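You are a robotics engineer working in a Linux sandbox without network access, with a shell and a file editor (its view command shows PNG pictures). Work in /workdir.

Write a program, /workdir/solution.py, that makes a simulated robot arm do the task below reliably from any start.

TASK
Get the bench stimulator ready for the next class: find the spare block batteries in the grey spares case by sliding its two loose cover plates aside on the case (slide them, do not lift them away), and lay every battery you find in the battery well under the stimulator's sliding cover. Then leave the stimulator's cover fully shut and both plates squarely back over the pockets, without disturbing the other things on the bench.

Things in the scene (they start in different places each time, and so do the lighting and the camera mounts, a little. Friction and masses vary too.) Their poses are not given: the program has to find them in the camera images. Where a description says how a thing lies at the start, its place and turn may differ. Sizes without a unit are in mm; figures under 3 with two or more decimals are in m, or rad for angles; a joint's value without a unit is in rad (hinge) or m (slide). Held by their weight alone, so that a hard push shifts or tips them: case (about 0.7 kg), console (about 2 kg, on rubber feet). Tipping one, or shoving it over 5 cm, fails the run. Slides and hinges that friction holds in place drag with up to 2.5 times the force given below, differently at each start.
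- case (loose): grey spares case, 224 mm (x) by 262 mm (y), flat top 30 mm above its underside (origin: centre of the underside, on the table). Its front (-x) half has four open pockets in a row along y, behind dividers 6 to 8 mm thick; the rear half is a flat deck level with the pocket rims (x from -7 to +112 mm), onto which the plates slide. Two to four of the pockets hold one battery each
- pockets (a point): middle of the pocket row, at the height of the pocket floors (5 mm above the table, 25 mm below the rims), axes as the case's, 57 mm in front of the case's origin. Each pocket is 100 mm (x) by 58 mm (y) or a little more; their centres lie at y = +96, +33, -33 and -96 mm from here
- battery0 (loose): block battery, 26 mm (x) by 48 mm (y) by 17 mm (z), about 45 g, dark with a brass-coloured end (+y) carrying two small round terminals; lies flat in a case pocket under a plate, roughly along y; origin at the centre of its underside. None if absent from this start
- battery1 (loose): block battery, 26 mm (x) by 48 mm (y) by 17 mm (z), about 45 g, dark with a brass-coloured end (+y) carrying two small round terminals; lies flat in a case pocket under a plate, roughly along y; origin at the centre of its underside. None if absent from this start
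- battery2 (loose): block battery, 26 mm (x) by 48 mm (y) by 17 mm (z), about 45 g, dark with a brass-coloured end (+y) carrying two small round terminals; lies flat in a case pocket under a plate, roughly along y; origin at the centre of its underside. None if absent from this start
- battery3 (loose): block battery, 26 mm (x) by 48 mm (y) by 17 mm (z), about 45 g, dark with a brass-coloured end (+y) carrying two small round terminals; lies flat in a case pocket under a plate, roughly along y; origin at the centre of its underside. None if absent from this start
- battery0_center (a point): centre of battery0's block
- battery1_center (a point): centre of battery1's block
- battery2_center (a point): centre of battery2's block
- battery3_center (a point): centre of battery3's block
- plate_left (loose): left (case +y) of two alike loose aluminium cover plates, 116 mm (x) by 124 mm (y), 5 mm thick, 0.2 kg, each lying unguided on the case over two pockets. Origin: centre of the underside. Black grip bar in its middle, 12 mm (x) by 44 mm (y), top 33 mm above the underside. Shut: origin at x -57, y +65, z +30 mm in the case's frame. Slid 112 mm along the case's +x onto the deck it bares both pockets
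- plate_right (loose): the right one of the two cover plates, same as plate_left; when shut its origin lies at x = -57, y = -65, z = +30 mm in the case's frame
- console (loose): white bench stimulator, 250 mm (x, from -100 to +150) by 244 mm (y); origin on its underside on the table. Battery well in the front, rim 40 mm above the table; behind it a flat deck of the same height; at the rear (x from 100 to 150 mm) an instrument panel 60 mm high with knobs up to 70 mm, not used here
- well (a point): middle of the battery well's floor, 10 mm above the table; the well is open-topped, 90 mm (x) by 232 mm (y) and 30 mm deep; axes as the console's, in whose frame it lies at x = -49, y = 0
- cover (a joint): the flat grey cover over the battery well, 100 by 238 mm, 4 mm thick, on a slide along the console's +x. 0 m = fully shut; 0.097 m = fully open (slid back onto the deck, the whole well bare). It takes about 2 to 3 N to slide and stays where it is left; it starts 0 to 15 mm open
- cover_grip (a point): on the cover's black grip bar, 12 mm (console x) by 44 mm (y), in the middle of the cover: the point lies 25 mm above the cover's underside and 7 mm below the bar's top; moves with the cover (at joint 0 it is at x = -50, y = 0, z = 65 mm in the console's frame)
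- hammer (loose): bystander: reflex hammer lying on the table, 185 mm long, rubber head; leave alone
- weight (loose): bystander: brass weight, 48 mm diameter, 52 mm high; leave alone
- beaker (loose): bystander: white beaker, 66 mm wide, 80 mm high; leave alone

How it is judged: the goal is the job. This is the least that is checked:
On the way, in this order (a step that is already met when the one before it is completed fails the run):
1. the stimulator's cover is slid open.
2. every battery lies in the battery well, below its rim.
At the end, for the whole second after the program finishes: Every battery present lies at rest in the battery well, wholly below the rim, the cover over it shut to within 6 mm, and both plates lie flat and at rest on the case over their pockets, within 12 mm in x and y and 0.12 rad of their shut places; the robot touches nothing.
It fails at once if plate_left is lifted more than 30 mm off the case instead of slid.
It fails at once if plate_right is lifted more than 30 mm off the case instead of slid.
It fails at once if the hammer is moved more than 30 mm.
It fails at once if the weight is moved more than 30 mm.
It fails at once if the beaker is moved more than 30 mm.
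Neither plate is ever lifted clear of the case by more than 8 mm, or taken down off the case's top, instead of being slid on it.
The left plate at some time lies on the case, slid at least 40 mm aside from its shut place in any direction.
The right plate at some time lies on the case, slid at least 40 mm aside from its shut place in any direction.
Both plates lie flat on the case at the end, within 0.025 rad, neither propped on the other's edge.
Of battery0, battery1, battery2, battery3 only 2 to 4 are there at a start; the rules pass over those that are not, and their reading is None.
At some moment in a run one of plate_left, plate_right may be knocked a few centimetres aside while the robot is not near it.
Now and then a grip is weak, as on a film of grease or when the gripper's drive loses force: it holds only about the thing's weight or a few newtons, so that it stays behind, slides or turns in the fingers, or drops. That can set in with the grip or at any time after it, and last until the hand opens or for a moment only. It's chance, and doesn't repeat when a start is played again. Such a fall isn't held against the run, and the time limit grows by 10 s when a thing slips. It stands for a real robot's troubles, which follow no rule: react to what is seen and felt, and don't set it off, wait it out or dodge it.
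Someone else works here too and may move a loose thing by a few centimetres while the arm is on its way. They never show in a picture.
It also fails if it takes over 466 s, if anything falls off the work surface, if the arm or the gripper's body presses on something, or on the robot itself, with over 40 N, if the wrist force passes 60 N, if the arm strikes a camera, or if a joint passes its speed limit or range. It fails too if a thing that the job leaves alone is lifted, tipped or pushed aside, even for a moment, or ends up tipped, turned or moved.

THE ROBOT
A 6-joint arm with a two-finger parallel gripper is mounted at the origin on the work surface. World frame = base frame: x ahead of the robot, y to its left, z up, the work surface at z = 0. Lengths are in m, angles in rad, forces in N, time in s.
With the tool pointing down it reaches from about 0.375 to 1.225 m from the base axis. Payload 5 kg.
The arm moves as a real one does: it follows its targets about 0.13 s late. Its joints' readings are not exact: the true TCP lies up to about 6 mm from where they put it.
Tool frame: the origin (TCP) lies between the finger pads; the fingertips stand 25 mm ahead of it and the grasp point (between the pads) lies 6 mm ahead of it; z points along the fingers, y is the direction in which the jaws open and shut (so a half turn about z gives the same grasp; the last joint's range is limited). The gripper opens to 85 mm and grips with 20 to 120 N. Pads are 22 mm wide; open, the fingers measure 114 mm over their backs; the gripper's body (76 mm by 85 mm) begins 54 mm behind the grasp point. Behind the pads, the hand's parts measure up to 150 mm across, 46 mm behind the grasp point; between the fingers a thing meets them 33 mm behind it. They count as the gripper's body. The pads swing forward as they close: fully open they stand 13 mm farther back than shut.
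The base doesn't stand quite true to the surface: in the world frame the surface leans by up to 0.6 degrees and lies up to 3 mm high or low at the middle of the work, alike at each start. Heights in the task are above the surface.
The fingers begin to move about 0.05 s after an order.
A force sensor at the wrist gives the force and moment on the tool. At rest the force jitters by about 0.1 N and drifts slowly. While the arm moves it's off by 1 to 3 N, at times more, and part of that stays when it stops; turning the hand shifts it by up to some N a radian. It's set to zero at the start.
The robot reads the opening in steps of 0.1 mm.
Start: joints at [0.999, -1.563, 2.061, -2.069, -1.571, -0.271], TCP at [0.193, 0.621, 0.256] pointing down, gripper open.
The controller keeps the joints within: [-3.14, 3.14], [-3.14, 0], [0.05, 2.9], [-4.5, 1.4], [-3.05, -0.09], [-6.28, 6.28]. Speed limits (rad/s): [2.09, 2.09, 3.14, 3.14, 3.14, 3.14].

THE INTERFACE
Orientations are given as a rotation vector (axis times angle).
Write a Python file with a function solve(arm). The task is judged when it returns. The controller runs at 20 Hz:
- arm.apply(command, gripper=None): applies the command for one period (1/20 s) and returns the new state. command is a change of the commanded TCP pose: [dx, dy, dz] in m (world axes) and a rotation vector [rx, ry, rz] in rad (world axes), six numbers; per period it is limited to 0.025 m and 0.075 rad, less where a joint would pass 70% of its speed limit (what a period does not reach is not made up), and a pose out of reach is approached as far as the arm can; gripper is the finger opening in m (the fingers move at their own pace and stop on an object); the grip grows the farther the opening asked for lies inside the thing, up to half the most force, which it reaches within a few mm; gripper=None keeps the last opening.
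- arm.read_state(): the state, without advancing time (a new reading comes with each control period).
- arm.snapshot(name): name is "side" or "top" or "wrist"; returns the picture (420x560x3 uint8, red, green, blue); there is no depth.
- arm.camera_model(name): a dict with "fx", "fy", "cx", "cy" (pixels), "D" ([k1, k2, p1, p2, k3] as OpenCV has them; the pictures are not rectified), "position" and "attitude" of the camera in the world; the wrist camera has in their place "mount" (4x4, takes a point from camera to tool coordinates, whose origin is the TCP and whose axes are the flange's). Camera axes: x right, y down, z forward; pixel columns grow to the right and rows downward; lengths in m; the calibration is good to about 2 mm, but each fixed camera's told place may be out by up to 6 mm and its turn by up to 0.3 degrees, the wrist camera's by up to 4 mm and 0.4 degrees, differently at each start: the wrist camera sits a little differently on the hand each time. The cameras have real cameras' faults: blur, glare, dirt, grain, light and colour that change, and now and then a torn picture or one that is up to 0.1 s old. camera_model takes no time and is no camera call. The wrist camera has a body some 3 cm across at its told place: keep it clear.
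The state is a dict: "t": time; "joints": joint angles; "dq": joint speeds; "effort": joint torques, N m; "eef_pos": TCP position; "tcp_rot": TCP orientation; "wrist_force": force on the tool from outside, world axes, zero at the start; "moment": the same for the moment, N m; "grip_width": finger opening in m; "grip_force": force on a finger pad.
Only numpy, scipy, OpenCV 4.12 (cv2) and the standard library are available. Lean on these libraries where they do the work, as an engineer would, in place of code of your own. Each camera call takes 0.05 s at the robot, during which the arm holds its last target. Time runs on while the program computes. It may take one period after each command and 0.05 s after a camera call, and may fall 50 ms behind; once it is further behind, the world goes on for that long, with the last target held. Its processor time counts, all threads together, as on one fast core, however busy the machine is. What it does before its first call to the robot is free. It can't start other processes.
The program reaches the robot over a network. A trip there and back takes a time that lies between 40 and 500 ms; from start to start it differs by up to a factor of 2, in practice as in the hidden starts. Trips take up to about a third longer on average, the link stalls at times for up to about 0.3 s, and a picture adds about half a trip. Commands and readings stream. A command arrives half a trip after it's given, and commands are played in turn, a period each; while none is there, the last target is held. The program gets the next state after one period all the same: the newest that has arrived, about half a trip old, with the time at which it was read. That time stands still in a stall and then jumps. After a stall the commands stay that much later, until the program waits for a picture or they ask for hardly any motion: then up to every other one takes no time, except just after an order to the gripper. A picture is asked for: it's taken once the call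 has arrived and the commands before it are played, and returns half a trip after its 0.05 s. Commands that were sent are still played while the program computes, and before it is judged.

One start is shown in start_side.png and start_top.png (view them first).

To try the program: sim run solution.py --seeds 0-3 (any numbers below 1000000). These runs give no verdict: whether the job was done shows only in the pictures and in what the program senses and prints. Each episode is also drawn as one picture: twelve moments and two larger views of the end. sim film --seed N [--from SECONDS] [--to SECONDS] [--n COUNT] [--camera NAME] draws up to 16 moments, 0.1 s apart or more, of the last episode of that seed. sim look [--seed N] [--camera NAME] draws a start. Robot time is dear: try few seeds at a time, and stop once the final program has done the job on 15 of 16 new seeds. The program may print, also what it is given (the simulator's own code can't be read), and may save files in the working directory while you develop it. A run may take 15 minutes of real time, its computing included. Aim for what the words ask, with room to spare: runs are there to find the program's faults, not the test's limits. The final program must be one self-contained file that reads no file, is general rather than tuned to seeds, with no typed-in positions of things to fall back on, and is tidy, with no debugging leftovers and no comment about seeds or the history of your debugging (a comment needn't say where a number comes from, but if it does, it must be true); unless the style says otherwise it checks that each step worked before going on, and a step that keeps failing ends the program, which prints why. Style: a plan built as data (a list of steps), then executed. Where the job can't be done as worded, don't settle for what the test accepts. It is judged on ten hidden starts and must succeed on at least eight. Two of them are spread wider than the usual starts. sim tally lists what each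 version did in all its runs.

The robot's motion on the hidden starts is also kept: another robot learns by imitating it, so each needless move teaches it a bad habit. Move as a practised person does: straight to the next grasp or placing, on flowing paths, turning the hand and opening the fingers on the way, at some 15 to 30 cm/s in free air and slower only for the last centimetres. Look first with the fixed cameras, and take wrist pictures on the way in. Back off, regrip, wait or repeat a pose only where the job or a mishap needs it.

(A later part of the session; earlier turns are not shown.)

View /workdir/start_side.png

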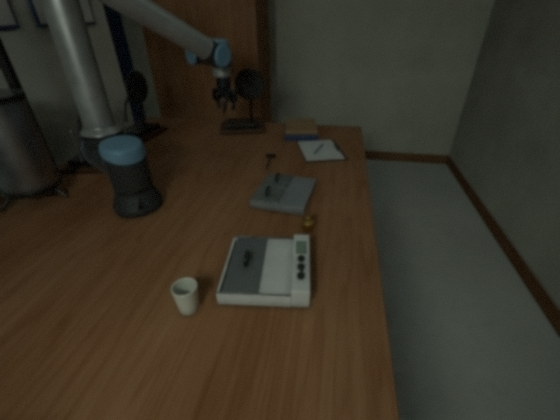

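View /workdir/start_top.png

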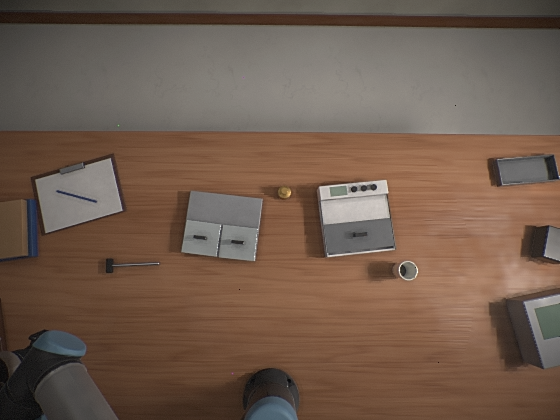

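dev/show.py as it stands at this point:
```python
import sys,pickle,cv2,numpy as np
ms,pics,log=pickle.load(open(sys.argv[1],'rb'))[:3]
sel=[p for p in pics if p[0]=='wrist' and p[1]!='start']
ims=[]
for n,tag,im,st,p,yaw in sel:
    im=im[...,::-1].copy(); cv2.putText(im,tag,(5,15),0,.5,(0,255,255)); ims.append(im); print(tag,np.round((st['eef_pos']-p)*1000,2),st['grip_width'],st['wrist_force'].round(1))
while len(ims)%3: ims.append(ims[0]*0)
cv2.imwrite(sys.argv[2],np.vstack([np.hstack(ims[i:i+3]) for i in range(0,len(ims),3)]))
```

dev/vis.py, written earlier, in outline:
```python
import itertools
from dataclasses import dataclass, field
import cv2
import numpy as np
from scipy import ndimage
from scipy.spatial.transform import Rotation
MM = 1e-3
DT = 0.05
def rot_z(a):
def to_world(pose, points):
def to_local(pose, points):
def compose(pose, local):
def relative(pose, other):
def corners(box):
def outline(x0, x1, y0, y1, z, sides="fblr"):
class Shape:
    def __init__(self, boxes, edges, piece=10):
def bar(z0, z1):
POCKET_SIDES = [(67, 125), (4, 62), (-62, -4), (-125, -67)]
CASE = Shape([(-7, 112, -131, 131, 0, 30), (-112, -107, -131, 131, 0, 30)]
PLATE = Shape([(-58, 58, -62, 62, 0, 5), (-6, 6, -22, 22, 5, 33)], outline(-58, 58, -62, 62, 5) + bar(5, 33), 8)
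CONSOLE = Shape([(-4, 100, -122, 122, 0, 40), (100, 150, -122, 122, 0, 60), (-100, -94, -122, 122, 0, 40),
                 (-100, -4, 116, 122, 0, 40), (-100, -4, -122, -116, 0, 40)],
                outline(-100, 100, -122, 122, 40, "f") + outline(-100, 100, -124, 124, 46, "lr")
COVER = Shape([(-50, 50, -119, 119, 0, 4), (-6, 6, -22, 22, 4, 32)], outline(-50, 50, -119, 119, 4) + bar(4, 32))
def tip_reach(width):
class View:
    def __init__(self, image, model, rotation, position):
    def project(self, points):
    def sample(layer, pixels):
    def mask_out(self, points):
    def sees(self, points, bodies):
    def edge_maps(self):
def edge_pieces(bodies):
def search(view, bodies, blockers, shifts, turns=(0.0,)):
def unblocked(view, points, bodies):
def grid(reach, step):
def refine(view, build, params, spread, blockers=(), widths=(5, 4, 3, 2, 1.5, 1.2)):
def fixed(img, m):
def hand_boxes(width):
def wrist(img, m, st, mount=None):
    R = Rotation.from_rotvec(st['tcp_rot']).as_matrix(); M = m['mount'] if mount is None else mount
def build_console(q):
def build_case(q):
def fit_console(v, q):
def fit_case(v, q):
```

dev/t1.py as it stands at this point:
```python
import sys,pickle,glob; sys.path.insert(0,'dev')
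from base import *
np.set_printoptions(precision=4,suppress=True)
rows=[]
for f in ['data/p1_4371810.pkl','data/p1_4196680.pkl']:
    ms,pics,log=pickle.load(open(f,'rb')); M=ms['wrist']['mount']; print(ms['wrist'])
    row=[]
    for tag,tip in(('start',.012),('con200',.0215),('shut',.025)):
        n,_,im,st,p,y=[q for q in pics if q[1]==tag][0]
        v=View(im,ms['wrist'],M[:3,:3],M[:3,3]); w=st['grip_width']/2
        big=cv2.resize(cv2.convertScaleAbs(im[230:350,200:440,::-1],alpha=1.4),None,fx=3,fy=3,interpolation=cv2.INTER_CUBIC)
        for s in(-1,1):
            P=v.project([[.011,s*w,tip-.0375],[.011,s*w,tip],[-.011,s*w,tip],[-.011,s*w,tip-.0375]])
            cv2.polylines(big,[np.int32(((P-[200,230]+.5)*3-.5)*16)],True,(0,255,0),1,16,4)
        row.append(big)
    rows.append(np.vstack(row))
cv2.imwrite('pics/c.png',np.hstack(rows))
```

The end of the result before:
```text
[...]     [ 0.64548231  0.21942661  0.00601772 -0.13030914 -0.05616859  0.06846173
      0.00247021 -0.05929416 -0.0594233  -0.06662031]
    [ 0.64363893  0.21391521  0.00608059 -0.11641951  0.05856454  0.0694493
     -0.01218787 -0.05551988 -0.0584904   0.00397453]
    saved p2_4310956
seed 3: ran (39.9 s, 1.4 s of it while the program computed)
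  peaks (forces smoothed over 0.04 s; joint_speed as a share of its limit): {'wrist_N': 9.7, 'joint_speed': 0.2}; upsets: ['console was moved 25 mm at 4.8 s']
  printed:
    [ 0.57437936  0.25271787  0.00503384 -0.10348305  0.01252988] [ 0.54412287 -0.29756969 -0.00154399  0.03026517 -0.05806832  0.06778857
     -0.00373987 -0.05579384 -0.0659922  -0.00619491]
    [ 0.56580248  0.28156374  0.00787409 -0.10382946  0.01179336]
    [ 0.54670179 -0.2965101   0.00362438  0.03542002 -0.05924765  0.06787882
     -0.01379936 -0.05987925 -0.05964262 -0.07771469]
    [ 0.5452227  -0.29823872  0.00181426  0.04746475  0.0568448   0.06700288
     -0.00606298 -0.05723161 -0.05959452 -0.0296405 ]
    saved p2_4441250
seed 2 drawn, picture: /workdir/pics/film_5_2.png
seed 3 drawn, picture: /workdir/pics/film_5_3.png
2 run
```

```bash
cd /workdir; python3 dev/show.py data/p2_4310956.pkl pics/a.png >/dev/null;python3 dev/show.py data/p2_4441250.pkl pics/b.png > /dev/null
python3 - <<'E'
import pickle,numpy as np
np.set_printoptions(precision=1,suppress=True,linewidth=200)
for f,tu in(('4310956',9.2),('4441250',4.8)):
    ms,pics,log=pickle.load(open(f'data/p2_{f}.pkl','rb'))
    print([(p[1],p[3]['t']) for p in pics])
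    print([l[3]['eef_pos']*1e3 for l in log if abs(l[3]['t']-tu)<.06])
    if tu>5: continue
    for k,(p,y,g,s) in enumerate(log):
        if s['eef_pos'][2]<.088 and k%2==0: print(round(s['t'],2),g,p*1e3,(s['eef_pos']-p)*1e3,s['wrist_force'],round(s['grip_width']*1e3,1),round(s['grip_force'],1))
E
```

View /workdir/pics/a.png

View /workdir/pics/b.png

```text
[('', 0.5083), ('', 1.2583), ('start', 1.9917), ('con', 10.7917), ('congrip', 14.0333), ('conopen', 18.45), ('conopen2', 20.35), ('plate0', 25.0583), ('plate1', 33.075), ('pockets', 40.725), ('pockets2', 42.3583), ('end', 43.3)]
[array([ 452.7, -204.7,  198.1]), array([ 454.5, -210.6,  197.7])]
[('', 0.3833), ('', 0.9167), ('start', 1.3917), ('con', 6.7083), ('congrip', 9.8583), ('conopen', 13.8917), ('conopen2', 15.65), ('plate0', 21.05), ('plate1', 28.975), ('pockets', 36.2417), ('pockets2', 37.7083), ('end', 38.45)]
[array([387.3, 391.8, 220.6]), array([393.7, 384.3, 219.5]), array([400. , 376.8, 218.3])]
8.78 0.01 [527.8 285.5  81.9] [-0.  -0.   5.3] [-0.4  0.3 -0.5] 40.0 0.0
8.88 0.01 [527.8 285.5  81.9] [-0.1 -0.   1.9] [-0.4 -0.3 -0.6] 40.0 0.0
8.93 0.01 [527.8 285.5  81.9] [-0.1 -0.   0.8] [ 0.  -0.2 -0.6] 38.6 0.0
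8.99 0.01 [527.8 285.5  81.9] [-0.1 -0.   0.3] [ 0.1 -0.  -0.5] 30.4 0.0
9.18 0.01 [527.8 285.5  81.9] [0.  0.  0.1] [-2.9 -1.   4.7] 11.1 48.2
9.24 0.01 [527.8 285.5  81.9] [0.  0.  0.1] [-2.8 -1.   4.4] 11.1 48.2
9.97 None [529.3 285.4  81.9] [-1.5  0.2  0.1] [-2.6 -1.1  4.3] 11.1 48.1
10.06 None [533.5 284.9  81.9] [-5.7  0.6  0.1] [-2.8 -1.   4.4] 11.1 48.1
10.15 None [540.  284.3  81.9] [-12.1   1.3   0.1] [-2.7 -1.   4.3] 11.1 48.1
10.23 None [548.  283.4  81.9] [-20.2   2.1   0.1] [-3.3 -1.1  4.8] 11.1 48.2
10.32 None [557.3 282.5  81.9] [-28.9   3.    0.1] [-4.6 -2.1  6. ] 11.1 48.3
10.45 None [567.2 281.4  81.9] [-36.4   3.7   0.1] [-5.  -2.2  6.1] 11.1 48.3
10.55 None [577.2 280.4  81.9] [-42.7   4.4   0.1] [-4.8 -2.2  6.6] 11.1 48.4
10.59 None [586.8 279.4  81.9] [-50.    5.2   0.1] [-4.8 -2.8  6.1] 11.1 48.3
10.7 None [595.5 278.5  81.9] [-51.    5.3   0.1] [-4.3 -3.   6.2] 11.1 48.4
10.8 None [602.8 277.7  81.9] [-49.6   5.1   0.1] [-5.1 -2.8  6.7] 11.1 48.4
10.93 None [608.2 277.1  81.9] [-42.1   4.3   0.2] [-4.6 -3.5  7.7] 11.1 48.5
11.02 None [611.2 276.8  81.9] [-36.8   3.8   0.2] [-4.4 -3.6  7.6] 11.1 48.5
11.08 0.04 [611.6 276.8  81.9] [-30.7   3.1   0.2] [-4.5 -2.9  6.6] 11.1 48.5
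11.22 0.04 [611.6 276.8  81.9] [-18.5   1.8   0.3] [-4.4 -3.5  8.6] 11.1 48.6
11.34 0.04 [611.6 276.8  81.9] [-9.2  0.9  0.3] [-4.2 -3.7  8. ] 11.1 48.6
11.43 0.04 [611.6 276.8  81.9] [-4.7  0.4  0.3] [-3.9 -3.5  8. ] 11.1 48.6
11.55 0.04 [611.6 276.8  81.9] [-0.9 -0.   0.3] [-0.6 -0.4 -0.7] 12.4 0.0
11.64 0.04 [611.6 276.8  81.9] [-0.2 -0.   0. ] [-0.2 -0.1 -0.3] 25.6 0.0
11.73 None [611.6 276.8  83.4] [-0.  -0.  -1.6] [-0.4  0.1 -0.3] 38.9 0.0
11.84 None [611.6 276.8  94. ] [ -0.   -0.  -12.1] [-0.4  0.1 -0.5] 40.0 0.0
11.91 None [611.6 276.8 109.9] [  0.  -0. -28.] [-0.3 -0.  -0.4] 40.0 0.0
12.01 None [611.6 276.8 125.8] [  0.   -0.  -43.9] [-0.4 -0.1 -0.4] 40.0 0.0
12.06 None [611.6 276.8 136.3] [  0.    0.  -54.4] [-0.4 -0.  -0.3] 40.0 0.0
12.16 None [610.7 276.4 138.4] [  0.8   0.4 -56.3] [-0.4 -0.1 -0.8] 40.0 0.0
23.13 0.011 [ 485.1 -230.8   69.6] [ 0.  -0.  14.5] [0.1 0.1 0. ] 40.0 0.0
23.23 0.011 [ 485.1 -230.8   69.6] [-0.   0.   9.8] [0.3 0.5 0.1] 40.0 0.0
23.33 0.011 [ 485.1 -230.8   69.6] [0.  0.  5.8] [ 0.7 -0.6 -0.2] 40.0 0.0
23.43 0.011 [ 485.1 -230.8   69.6] [-0.   0.   2.4] [ 0.4  0.1 -0.5] 40.0 0.0
23.53 0.011 [ 485.1 -230.8   69.6] [-0.1  0.   0.6] [ 0.1  0.1 -0.5] 36.4 0.0
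23.6 0.011 [ 485.1 -230.8   69.6] [-0.   0.   0.2] [ 0.1  0.  -0.4] 26.6 0.0
23.69 0.011 [ 485.1 -230.8   69.6] [-0.  0.  0.] [-0.3 -0.2  0.1] 13.0 0.8
23.78 0.011 [ 485.1 -230.8   69.6] [ 0.1 -0.1  0.1] [-0.4  0.6  2.1] 11.5 23.8
23.93 None [ 486.2 -230.8   69.6] [-1.1 -0.1  0.1] [-0.3  0.5  2.1] 11.5 23.8
24.0 None [ 489.5 -230.7   69.6] [-4.3 -0.2  0.1] [-0.4  0.6  2.2] 11.5 23.8
24.12 None [ 494.5 -230.6   69.6] [-9.3 -0.2  0.1] [-0.5  0.7  2.2] 11.5 23.8
24.23 None [ 501.1 -230.5   69.6] [-15.9  -0.4   0.1] [-0.6  0.6  2. ] 11.5 23.8
24.32 None [ 508.9 -230.3   69.6] [-23.7  -0.5   0.1] [-1.2  0.3  2.5] 11.5 23.9
24.37 None [ 517.7 -230.2   69.6] [-32.2  -0.7   0.1] [-1.3  0.1  2.7] 11.5 23.9
24.43 None [ 527.2 -230.    69.6] [-40.8  -0.9   0.1] [-1.2 -0.1  2.2] 11.5 23.9
24.62 None [ 537.2 -229.8   69.6] [-45.   -1.    0.1] [-1.5  0.2  3.1] 11.5 23.9
24.73 None [ 547.2 -229.6   69.6] [-49.4  -1.    0.1] [-1.4 -0.2  2.9] 11.5 23.9
24.83 None [ 557.2 -229.4   69.6] [-51.6  -1.1   0.1] [-1.3  0.3  2.7] 11.5 23.9
24.91 None [ 566.7 -229.2   69.6] [-54.9  -1.2   0.2] [-1.3 -0.   3.5] 11.5 24.0
25.0 None [ 575.5 -229.1   69.6] [-55.5  -1.2   0.2] [-1.5  1.   4.2] 11.5 24.0
25.14 None [ 583.3 -228.9   69.6] [-49.7  -1.1   0.2] [-1.3  0.3  3.5] 11.5 24.0
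25.23 None [ 589.9 -228.8   69.6] [-47.1  -1.1   0.2] [-1.1  0.5  3.9] 11.5 24.1
25.34 None [ 595.  -228.7   69.6] [-41.3  -1.1   0.3] [-1.8 -0.1  5.9] 11.5 24.3
25.44 None [ 598.2 -228.6   69.6] [-34.9  -1.    0.3] [-1.8  0.1  6.8] 11.5 24.4
25.53 None [ 599.3 -228.6   69.6] [-27.7  -0.8   0.4] [-1.5 -0.3  6.6] 11.5 24.4
25.64 0.04 [ 599.3 -228.6   69.6] [-18.8  -0.7   0.4] [-1.4  0.1  7.4] 11.5 24.5
25.73 0.04 [ 599.3 -228.6   69.6] [-12.3  -0.6   0.4] [-2.4  0.4  7.4] 11.5 24.6
25.83 0.04 [ 599.3 -228.6   69.6] [-6.5 -0.5  0.4] [-1.8 -0.2  8.1] 11.5 24.6
25.93 0.04 [ 599.3 -228.6   69.6] [-2.5 -0.4  0.5] [-1.8 -0.3  7.8] 11.5 24.6
26.03 0.04 [ 599.3 -228.6   69.6] [-0.4 -0.3  0.4] [-0.1  0.1 -0.6] 14.0 0.0
26.13 0.04 [ 599.3 -228.6   69.6] [-0.1 -0.   0. ] [-0.1  0.4 -0.2] 28.5 0.0
26.23 None [ 599.3 -228.6   75.2] [-0.  -0.  -5.6] [-0.2  0.4 -0.3] 39.9 0.0
26.34 None [ 599.3 -228.6   88.6] [  0.  -0. -19.] [-0.1  0.2 -0.4] 40.0 0.0
26.43 None [ 599.3 -228.6  104.6] [  0.   0. -35.] [-0.3  0.1 -0.3] 40.0 0.0
26.52 None [ 599.3 -228.6  118. ] [  0.   -0.  -48.4] [-0.3  0.2 -0.4] 40.0 0.0
26.62 None [ 599.3 -228.6  123.6] [ -0.    0.  -53.9] [-0.3  0.2 -0.9] 40.0 0.0
26.73 None [ 598.1 -230.6  124.4] [  1.    2.1 -51.4] [-0.4 -0.3 -1.2] 40.0 0.0
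26.82 None [ 594.8 -236.1  126.6] [  4.3   7.6 -45.6] [ 0.7 -0.  -0.8] 40.0 0.0
31.01 0.005 [ 490.9 -360.5   67.8] [ 0.  -0.  19.1] [ 0.1  0.4 -0.2] 40.0 0.0
31.11 0.005 [ 490.9 -360.5   67.8] [ 0.  -0.  13.1] [ 0.5  0.  -0.1] 40.0 0.0
31.29 0.005 [ 490.9 -360.5   67.8] [-0.   0.   4.3] [ 0.2  0.4 -0.3] 40.0 0.0
31.39 0.005 [ 490.9 -360.5   67.8] [-0.   0.   1.4] [-0.1  0.3 -0.4] 40.0 0.0
31.5 0.005 [ 490.9 -360.5   67.8] [-0.   0.   0.2] [-0.   0.4 -0.2] 29.2 0.0
31.6 0.005 [ 490.9 -360.5   67.8] [-0.  0.  0.] [-0.1  0.2 -0.1] 14.3 0.0
31.68 0.005 [ 490.9 -360.5   67.8] [ 0.1 -0.2  0.2] [-0.2  0.4  2.5] 10.8 59.9
31.77 0.005 [ 490.9 -360.5   67.8] [ 0.1 -0.2  0.2] [-0.3  0.2  3. ] 10.8 59.9
31.89 None [ 492.1 -360.5   67.8] [-1.1 -0.2  0.2] [-0.2  0.2  2.9] 10.8 59.9
31.96 None [ 495.4 -360.5   67.8] [-4.4 -0.1  0.2] [-0.1  0.1  2.9] 10.8 59.9
32.06 None [ 500.7 -360.6   67.8] [-9.7 -0.1  0.2] [-0.3  0.3  2.9] 10.8 59.9
32.17 None [ 507.5 -360.6   67.8] [-16.5  -0.    0.2] [-1.   0.2  3.5] 10.8 60.1
32.29 None [ 515.6 -360.7   67.8] [-23.8   0.1   0.2] [-1.4  0.2  3.8] 10.8 60.1
32.36 None [ 524.7 -360.8   67.8] [-31.8   0.1   0.2] [-1.7 -0.2  3.7] 10.8 60.1
32.44 None [ 534.4 -360.9   67.8] [-39.1   0.2   0.2] [-2.  -0.   4.2] 10.8 60.1
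32.57 None [ 544.5 -361.    67.8] [-43.1   0.2   0.2] [-1.2 -0.5  3.5] 10.8 60.1
32.68 None [ 554.7 -361.1   67.8] [-45.2   0.2   0.2] [-0.5 -0.2  4.9] 10.8 60.1
32.77 None [ 564.7 -361.2   67.8] [-48.3   0.2   0.3] [-1.6  0.4  4.8] 10.8 60.2
32.87 None [ 574.1 -361.3   67.8] [-48.7   0.2   0.3] [-2.4 -0.1  4.5] 10.8 60.2
32.99 None [ 582.8 -361.4   67.8] [-45.1   0.1   0.3] [-2.3 -0.9  5.1] 10.8 60.3
33.07 None [ 590.3 -361.4   67.8] [-45.5   0.1   0.4] [-1.4 -0.2  5.7] 10.8 60.3
33.17 None [ 596.3 -361.5   67.8] [-43.    0.1   0.4] [-2.3  0.   6.5] 10.8 60.4
33.25 None [ 600.7 -361.5   67.8] [-39.4   0.    0.4] [-1.7  0.2  6.8] 10.8 60.4
33.38 None [ 603.  -361.6   67.8] [-29.1  -0.1   0.5] [-2.1 -0.5  7.5] 10.8 60.4
33.5 0.04 [ 603.3 -361.6   67.8] [-19.5  -0.2   0.5] [-2.6 -0.3  8.9] 10.8 60.5
33.58 0.04 [ 603.3 -361.6   67.8] [-13.9  -0.3   0.5] [-1.4 -0.5  8.5] 10.8 60.5
33.67 0.04 [ 603.3 -361.6   67.8] [-8.7 -0.3  0.5] [-1.5  0.4  8. ] 10.8 60.7
33.76 0.04 [ 603.3 -361.6   67.8] [-4.9 -0.4  0.6] [-1.4 -0.1  8.6] 10.8 60.8
33.88 0.04 [ 603.3 -361.6   67.8] [-1.1 -0.4  0.6] [-2.2  0.4  8.4] 10.8 60.8
33.99 0.04 [ 603.3 -361.6   67.8] [-0.2 -0.1  0.1] [-0.1  0.1 -0.2] 22.9 0.0
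34.09 None [ 603.3 -361.6   69.3] [-0.  -0.  -1.5] [-0.2  0.1 -0.1] 37.9 0.0
34.12 None [ 603.3 -361.6   79.5] [ -0.    0.  -11.7] [-0.1  0.1 -0.1] 39.6 0.0
34.19 None [ 603.3 -361.6   94.8] [ -0.   0. -27.] [-0.1  0.2 -0.1] 40.0 0.0
34.35 None [ 603.3 -361.6  110.2] [  0.   -0.  -42.3] [-0.   0.2 -0.1] 40.0 0.0
34.49 None [ 603.3 -361.6  120.3] [  0.   -0.  -52.5] [-0.2  0.1 -0.3] 40.0 0.0
34.6 None [ 602.4 -361.6  122.4] [  0.7   0.2 -52.6] [-0.   0.3 -1.3] 40.0 0.0
34.7 None [ 595.8 -362.2  126.5] [  7.3   0.8 -48.3] [ 0.1 -0.  -1.2] 40.0 0.0
```

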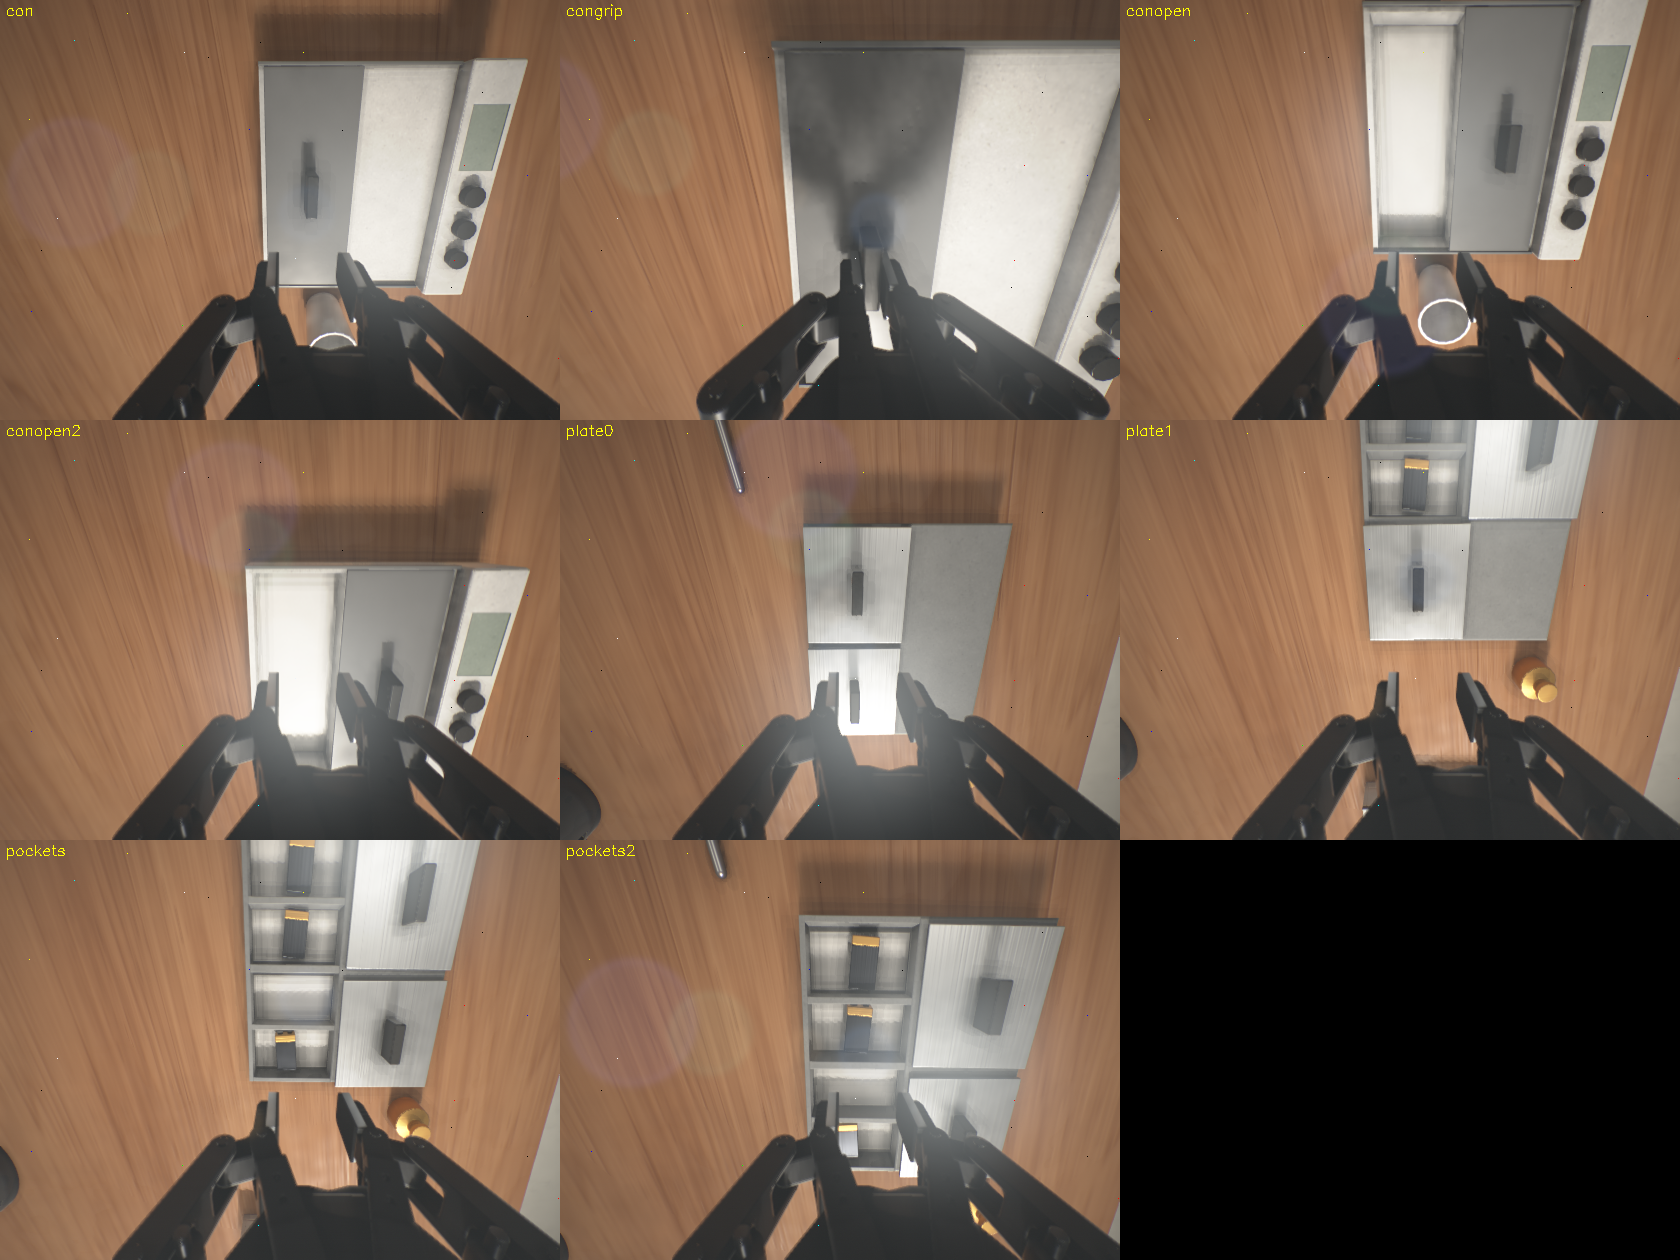

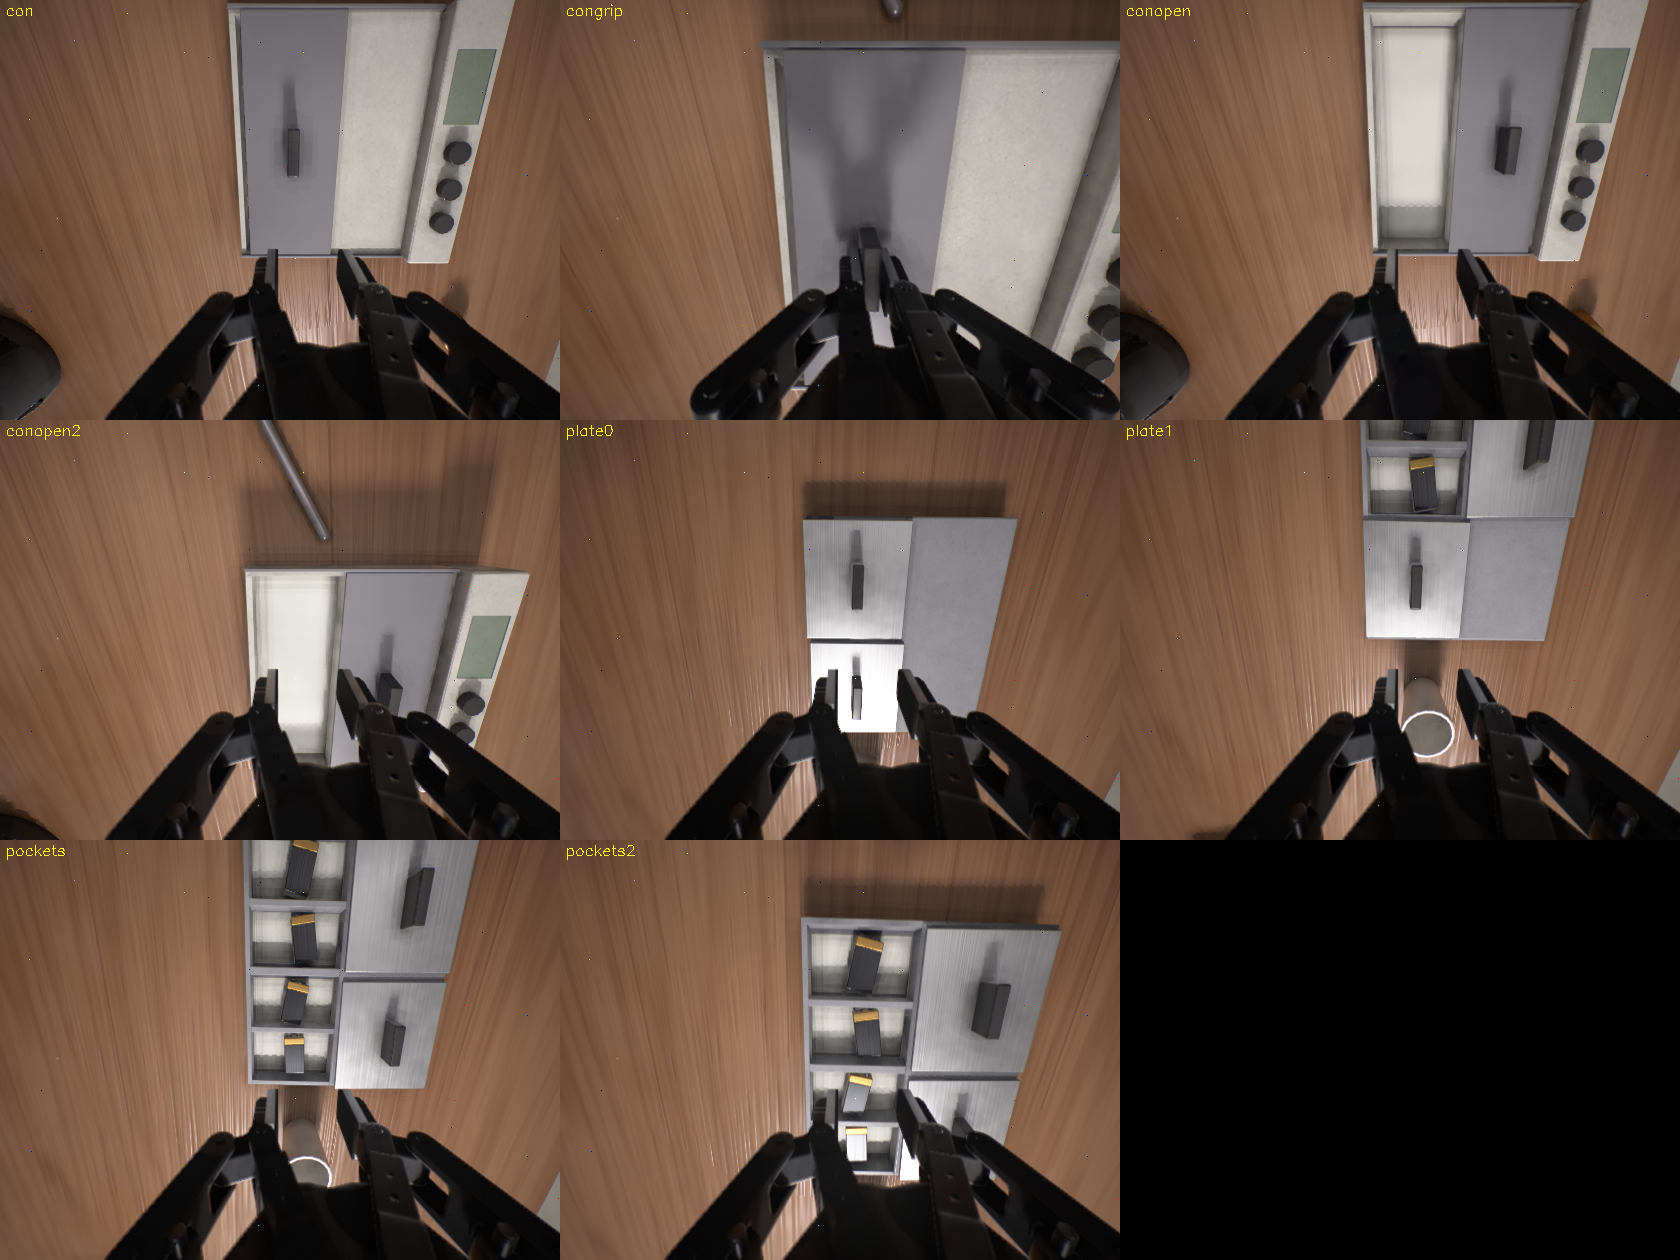

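```bash
cd /workdir; cat > dev/t5.py <<'E'
import sys,pickle,glob,time; sys.path.insert(0,'dev')
import vis,base
from vis import *
from scipy.optimize import least_squares
np.set_printoptions(precision=2,suppress=True,linewidth=200)
def hb(width):
    w, tip = width / 2, tip_reach(width)-.001
    out = [(-0.04, 0.036, -0.046, 0.046, -0.075, -0.054)]
    for s in (-1, 1):
        out += [(-0.013, 0.013, s * (w - 0.002), s * (w + 0.016), tip - 0.05, tip + 0.001),
                (-0.014, 0.014, s * (w + 0.012), s * (w + 0.04), -0.07, tip - 0.042),
                (-0.02, 0.02, s * (w - 0.008), s * (w + 0.012), -0.07, tip - 0.052)]
    return out
vis.hand_boxes=hb
def shapes(g):
    ro,ri,rz,pw,dx0,dx1,dy0,dy1,fx,cz,chx=g
    c=Shape(CONSOLE.boxes*1e3,outline(fx,100,-120,120,40,"f")+outline(-100,100,-ro,ro,rz,"lr")+outline(0,100,-ri,ri,rz,"l")+outline(100,150,-pw,pw,60,"blr")+outline(dx0,dx1,dy0,dy1,60.5)+outline(-94,-4,-116,116,40,"fl"),10.3)
    v=Shape(COVER.boxes*1e3,outline(-chx,chx,-119,119,cz,"fb")+bar(4,32))
    return c,v
g=np.array([125,120,46,124,110,140,25,85,-100,4,50.])
V=[];Q=[]
for f,off in (('p1_4371810',0),('p1_4196680',1),('p2_4310956',2),('p2_4441250',3)):
    ms,pics,log=pickle.load(open(f'data/{f}.pkl','rb')); o=base.coarse(base.fixed(pics[0][2],ms['top']))
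    M=ms['wrist']['mount'].copy(); M[:3,3]-=np.array([[-1.23,1.97,-0.34],[-0.77,-2.02,0.21],[-2.36,1.03,1.33],[1.15,0.79,-0.79]][off])*1e-3
    for n,tag,im,st,p,y in pics:
        if tag[:3]=='con':
            v=wrist(im,ms['wrist'],st,M); V.append(v); Q.append(fit_console(v,[*o['console'][1:3],0,o['console'][3],.096 if 'open' in tag else .007])[0])
import os
if len(sys.argv)>1: g=np.array(eval(sys.argv[1]),float)
vis.CONSOLE,vis.COVER=shapes(g)
ims=[]
for v,q in zip(V,Q):
    q,sh,d=refine(v,build_console,q,[.01,.01,.005,.05,.01],widths=(3,3,2,2,1.5)); print(q*1e3,sh)
    X,Y=np.meshgrid(np.arange(-120,170,.5),np.arange(140,-140,-.5))
    ims.append(draw(v,[d])[:700,340:1120])
    v.q=q
cv2.imwrite('pics/a.png',np.vstack([np.hstack([ims[4],ims[6]]),np.hstack([ims[9],ims[11]])]))
r=[]
for i,z in((6,.0605),(10,.0605),(6,.046),(11,.046)):
    v=V[i]; im=v.sample(v.image,v.project(to_world(v.q[:4],np.stack([X*1e-3,Y*1e-3,X*0+z],-1))))[...,::-1].copy()
    for x in range(-100,160,10): cv2.line(im,((x+120)*2,275),((x+120)*2,285+10*(x%50==0)),(0,0,255))
    for y in range(-130,140,10): cv2.line(im,(480,(140-y)*2),(490+10*(y%50==0),(140-y)*2),(0,0,255))
    r.append(im)
cv2.imwrite('pics/b.png',np.vstack([np.hstack(r[:2]),np.hstack(r[2:])]))
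E
python3 dev/t5.py
```

View /workdir/pics/a.png

View /workdir/pics/b.png

```text
[ 666.21 -227.78    4.13   67.34   13.91] [0.86 0.84]
[ 672.13 -226.65   -1.2    67.66   10.27] [0.73 0.6 ]
[488.93 120.56   6.83 -27.28   8.1 ] [0.83 0.66]
[489.19 121.12   2.89 -26.85   9.74] [0.67 0.6 ]
[ 541.77 -287.94    0.16 -139.42    6.28] [0.74 0.88]
[ 542.19 -288.66    3.65 -137.25    6.54] [0.82 0.97]
[ 541.46 -285.14    4.85 -137.     98.85] [0.91 0.4 ]
[ 536.68 -282.97   -0.31 -138.12   92.09] [0.46 0.35]
[ 569.43  280.01    1.78 -104.39    6.56] [0.89 0.58]
[ 564.    281.55   -0.68 -103.2     0.3 ] [0.69 0.5 ]
[ 569.    281.67    1.57 -103.91   92.29] [0.67 0.5 ]
[ 569.99  278.11    2.33 -105.46   96.44] [0.67 0.43]
```

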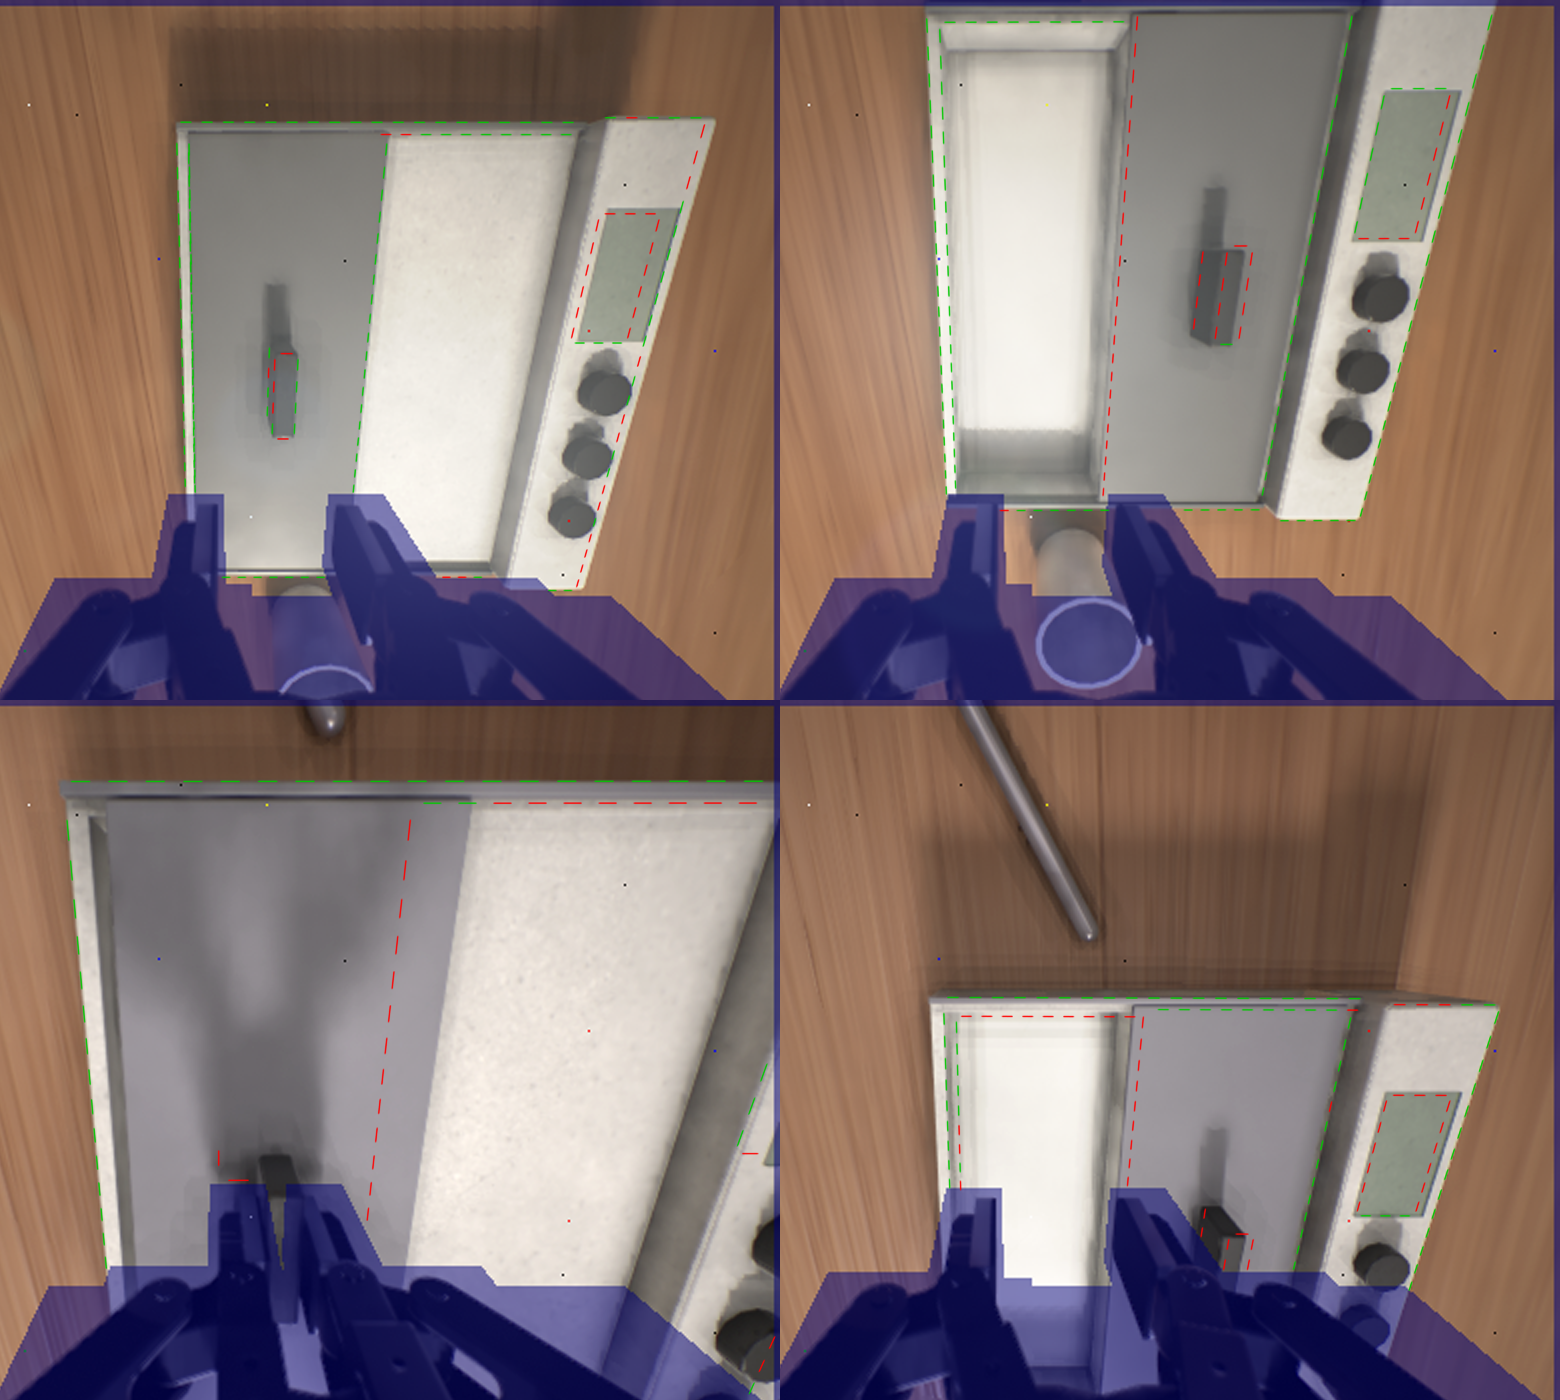

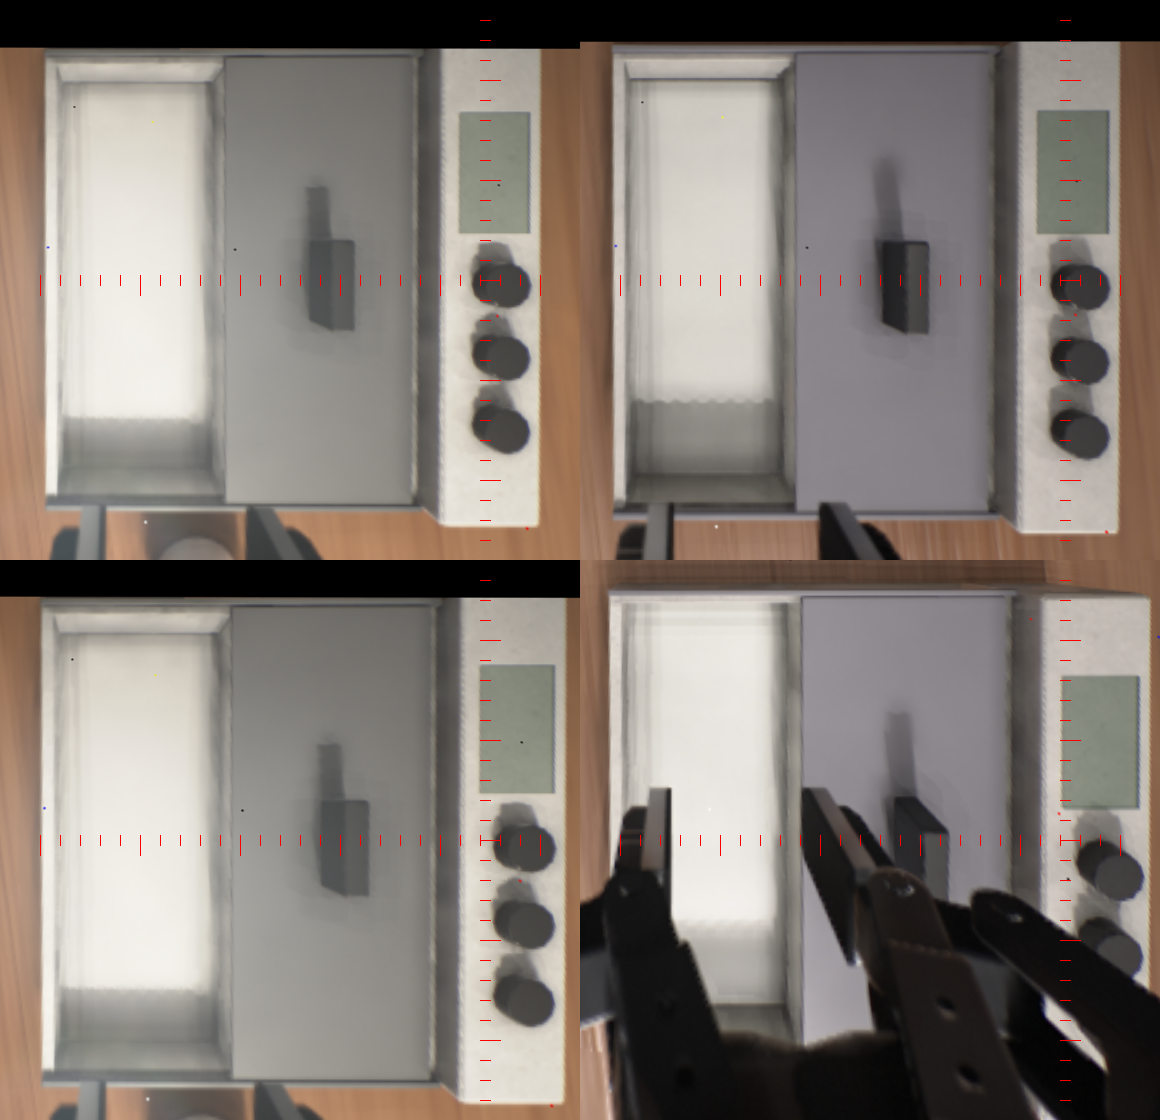

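```bash
cd /workdir; python3 -c "
import cv2,numpy as np
a=cv2.imread('pics/b.png')
import pickle
o=[]
for f in('4310956','4441250'):
    ms,pics,log=pickle.load(open(f'data/p2_{f}.pkl','rb'))
    im=[p[2] for p in pics if p[1]=='pockets2'][0][60:340,220:400,::-1]
    o.append(cv2.resize(im,None,fx=4.5,fy=4.5,interpolation=cv2.INTER_CUBIC))
cv2.imwrite('pics/c.png',np.hstack(o))"
mkdir -p data/side; for s in $(seq 0 29); do p=$(sim look --seed $s --camera side | sed 's/picture: //'); mv $p data/side/$s.png; done
```

View /workdir/pics/c.png

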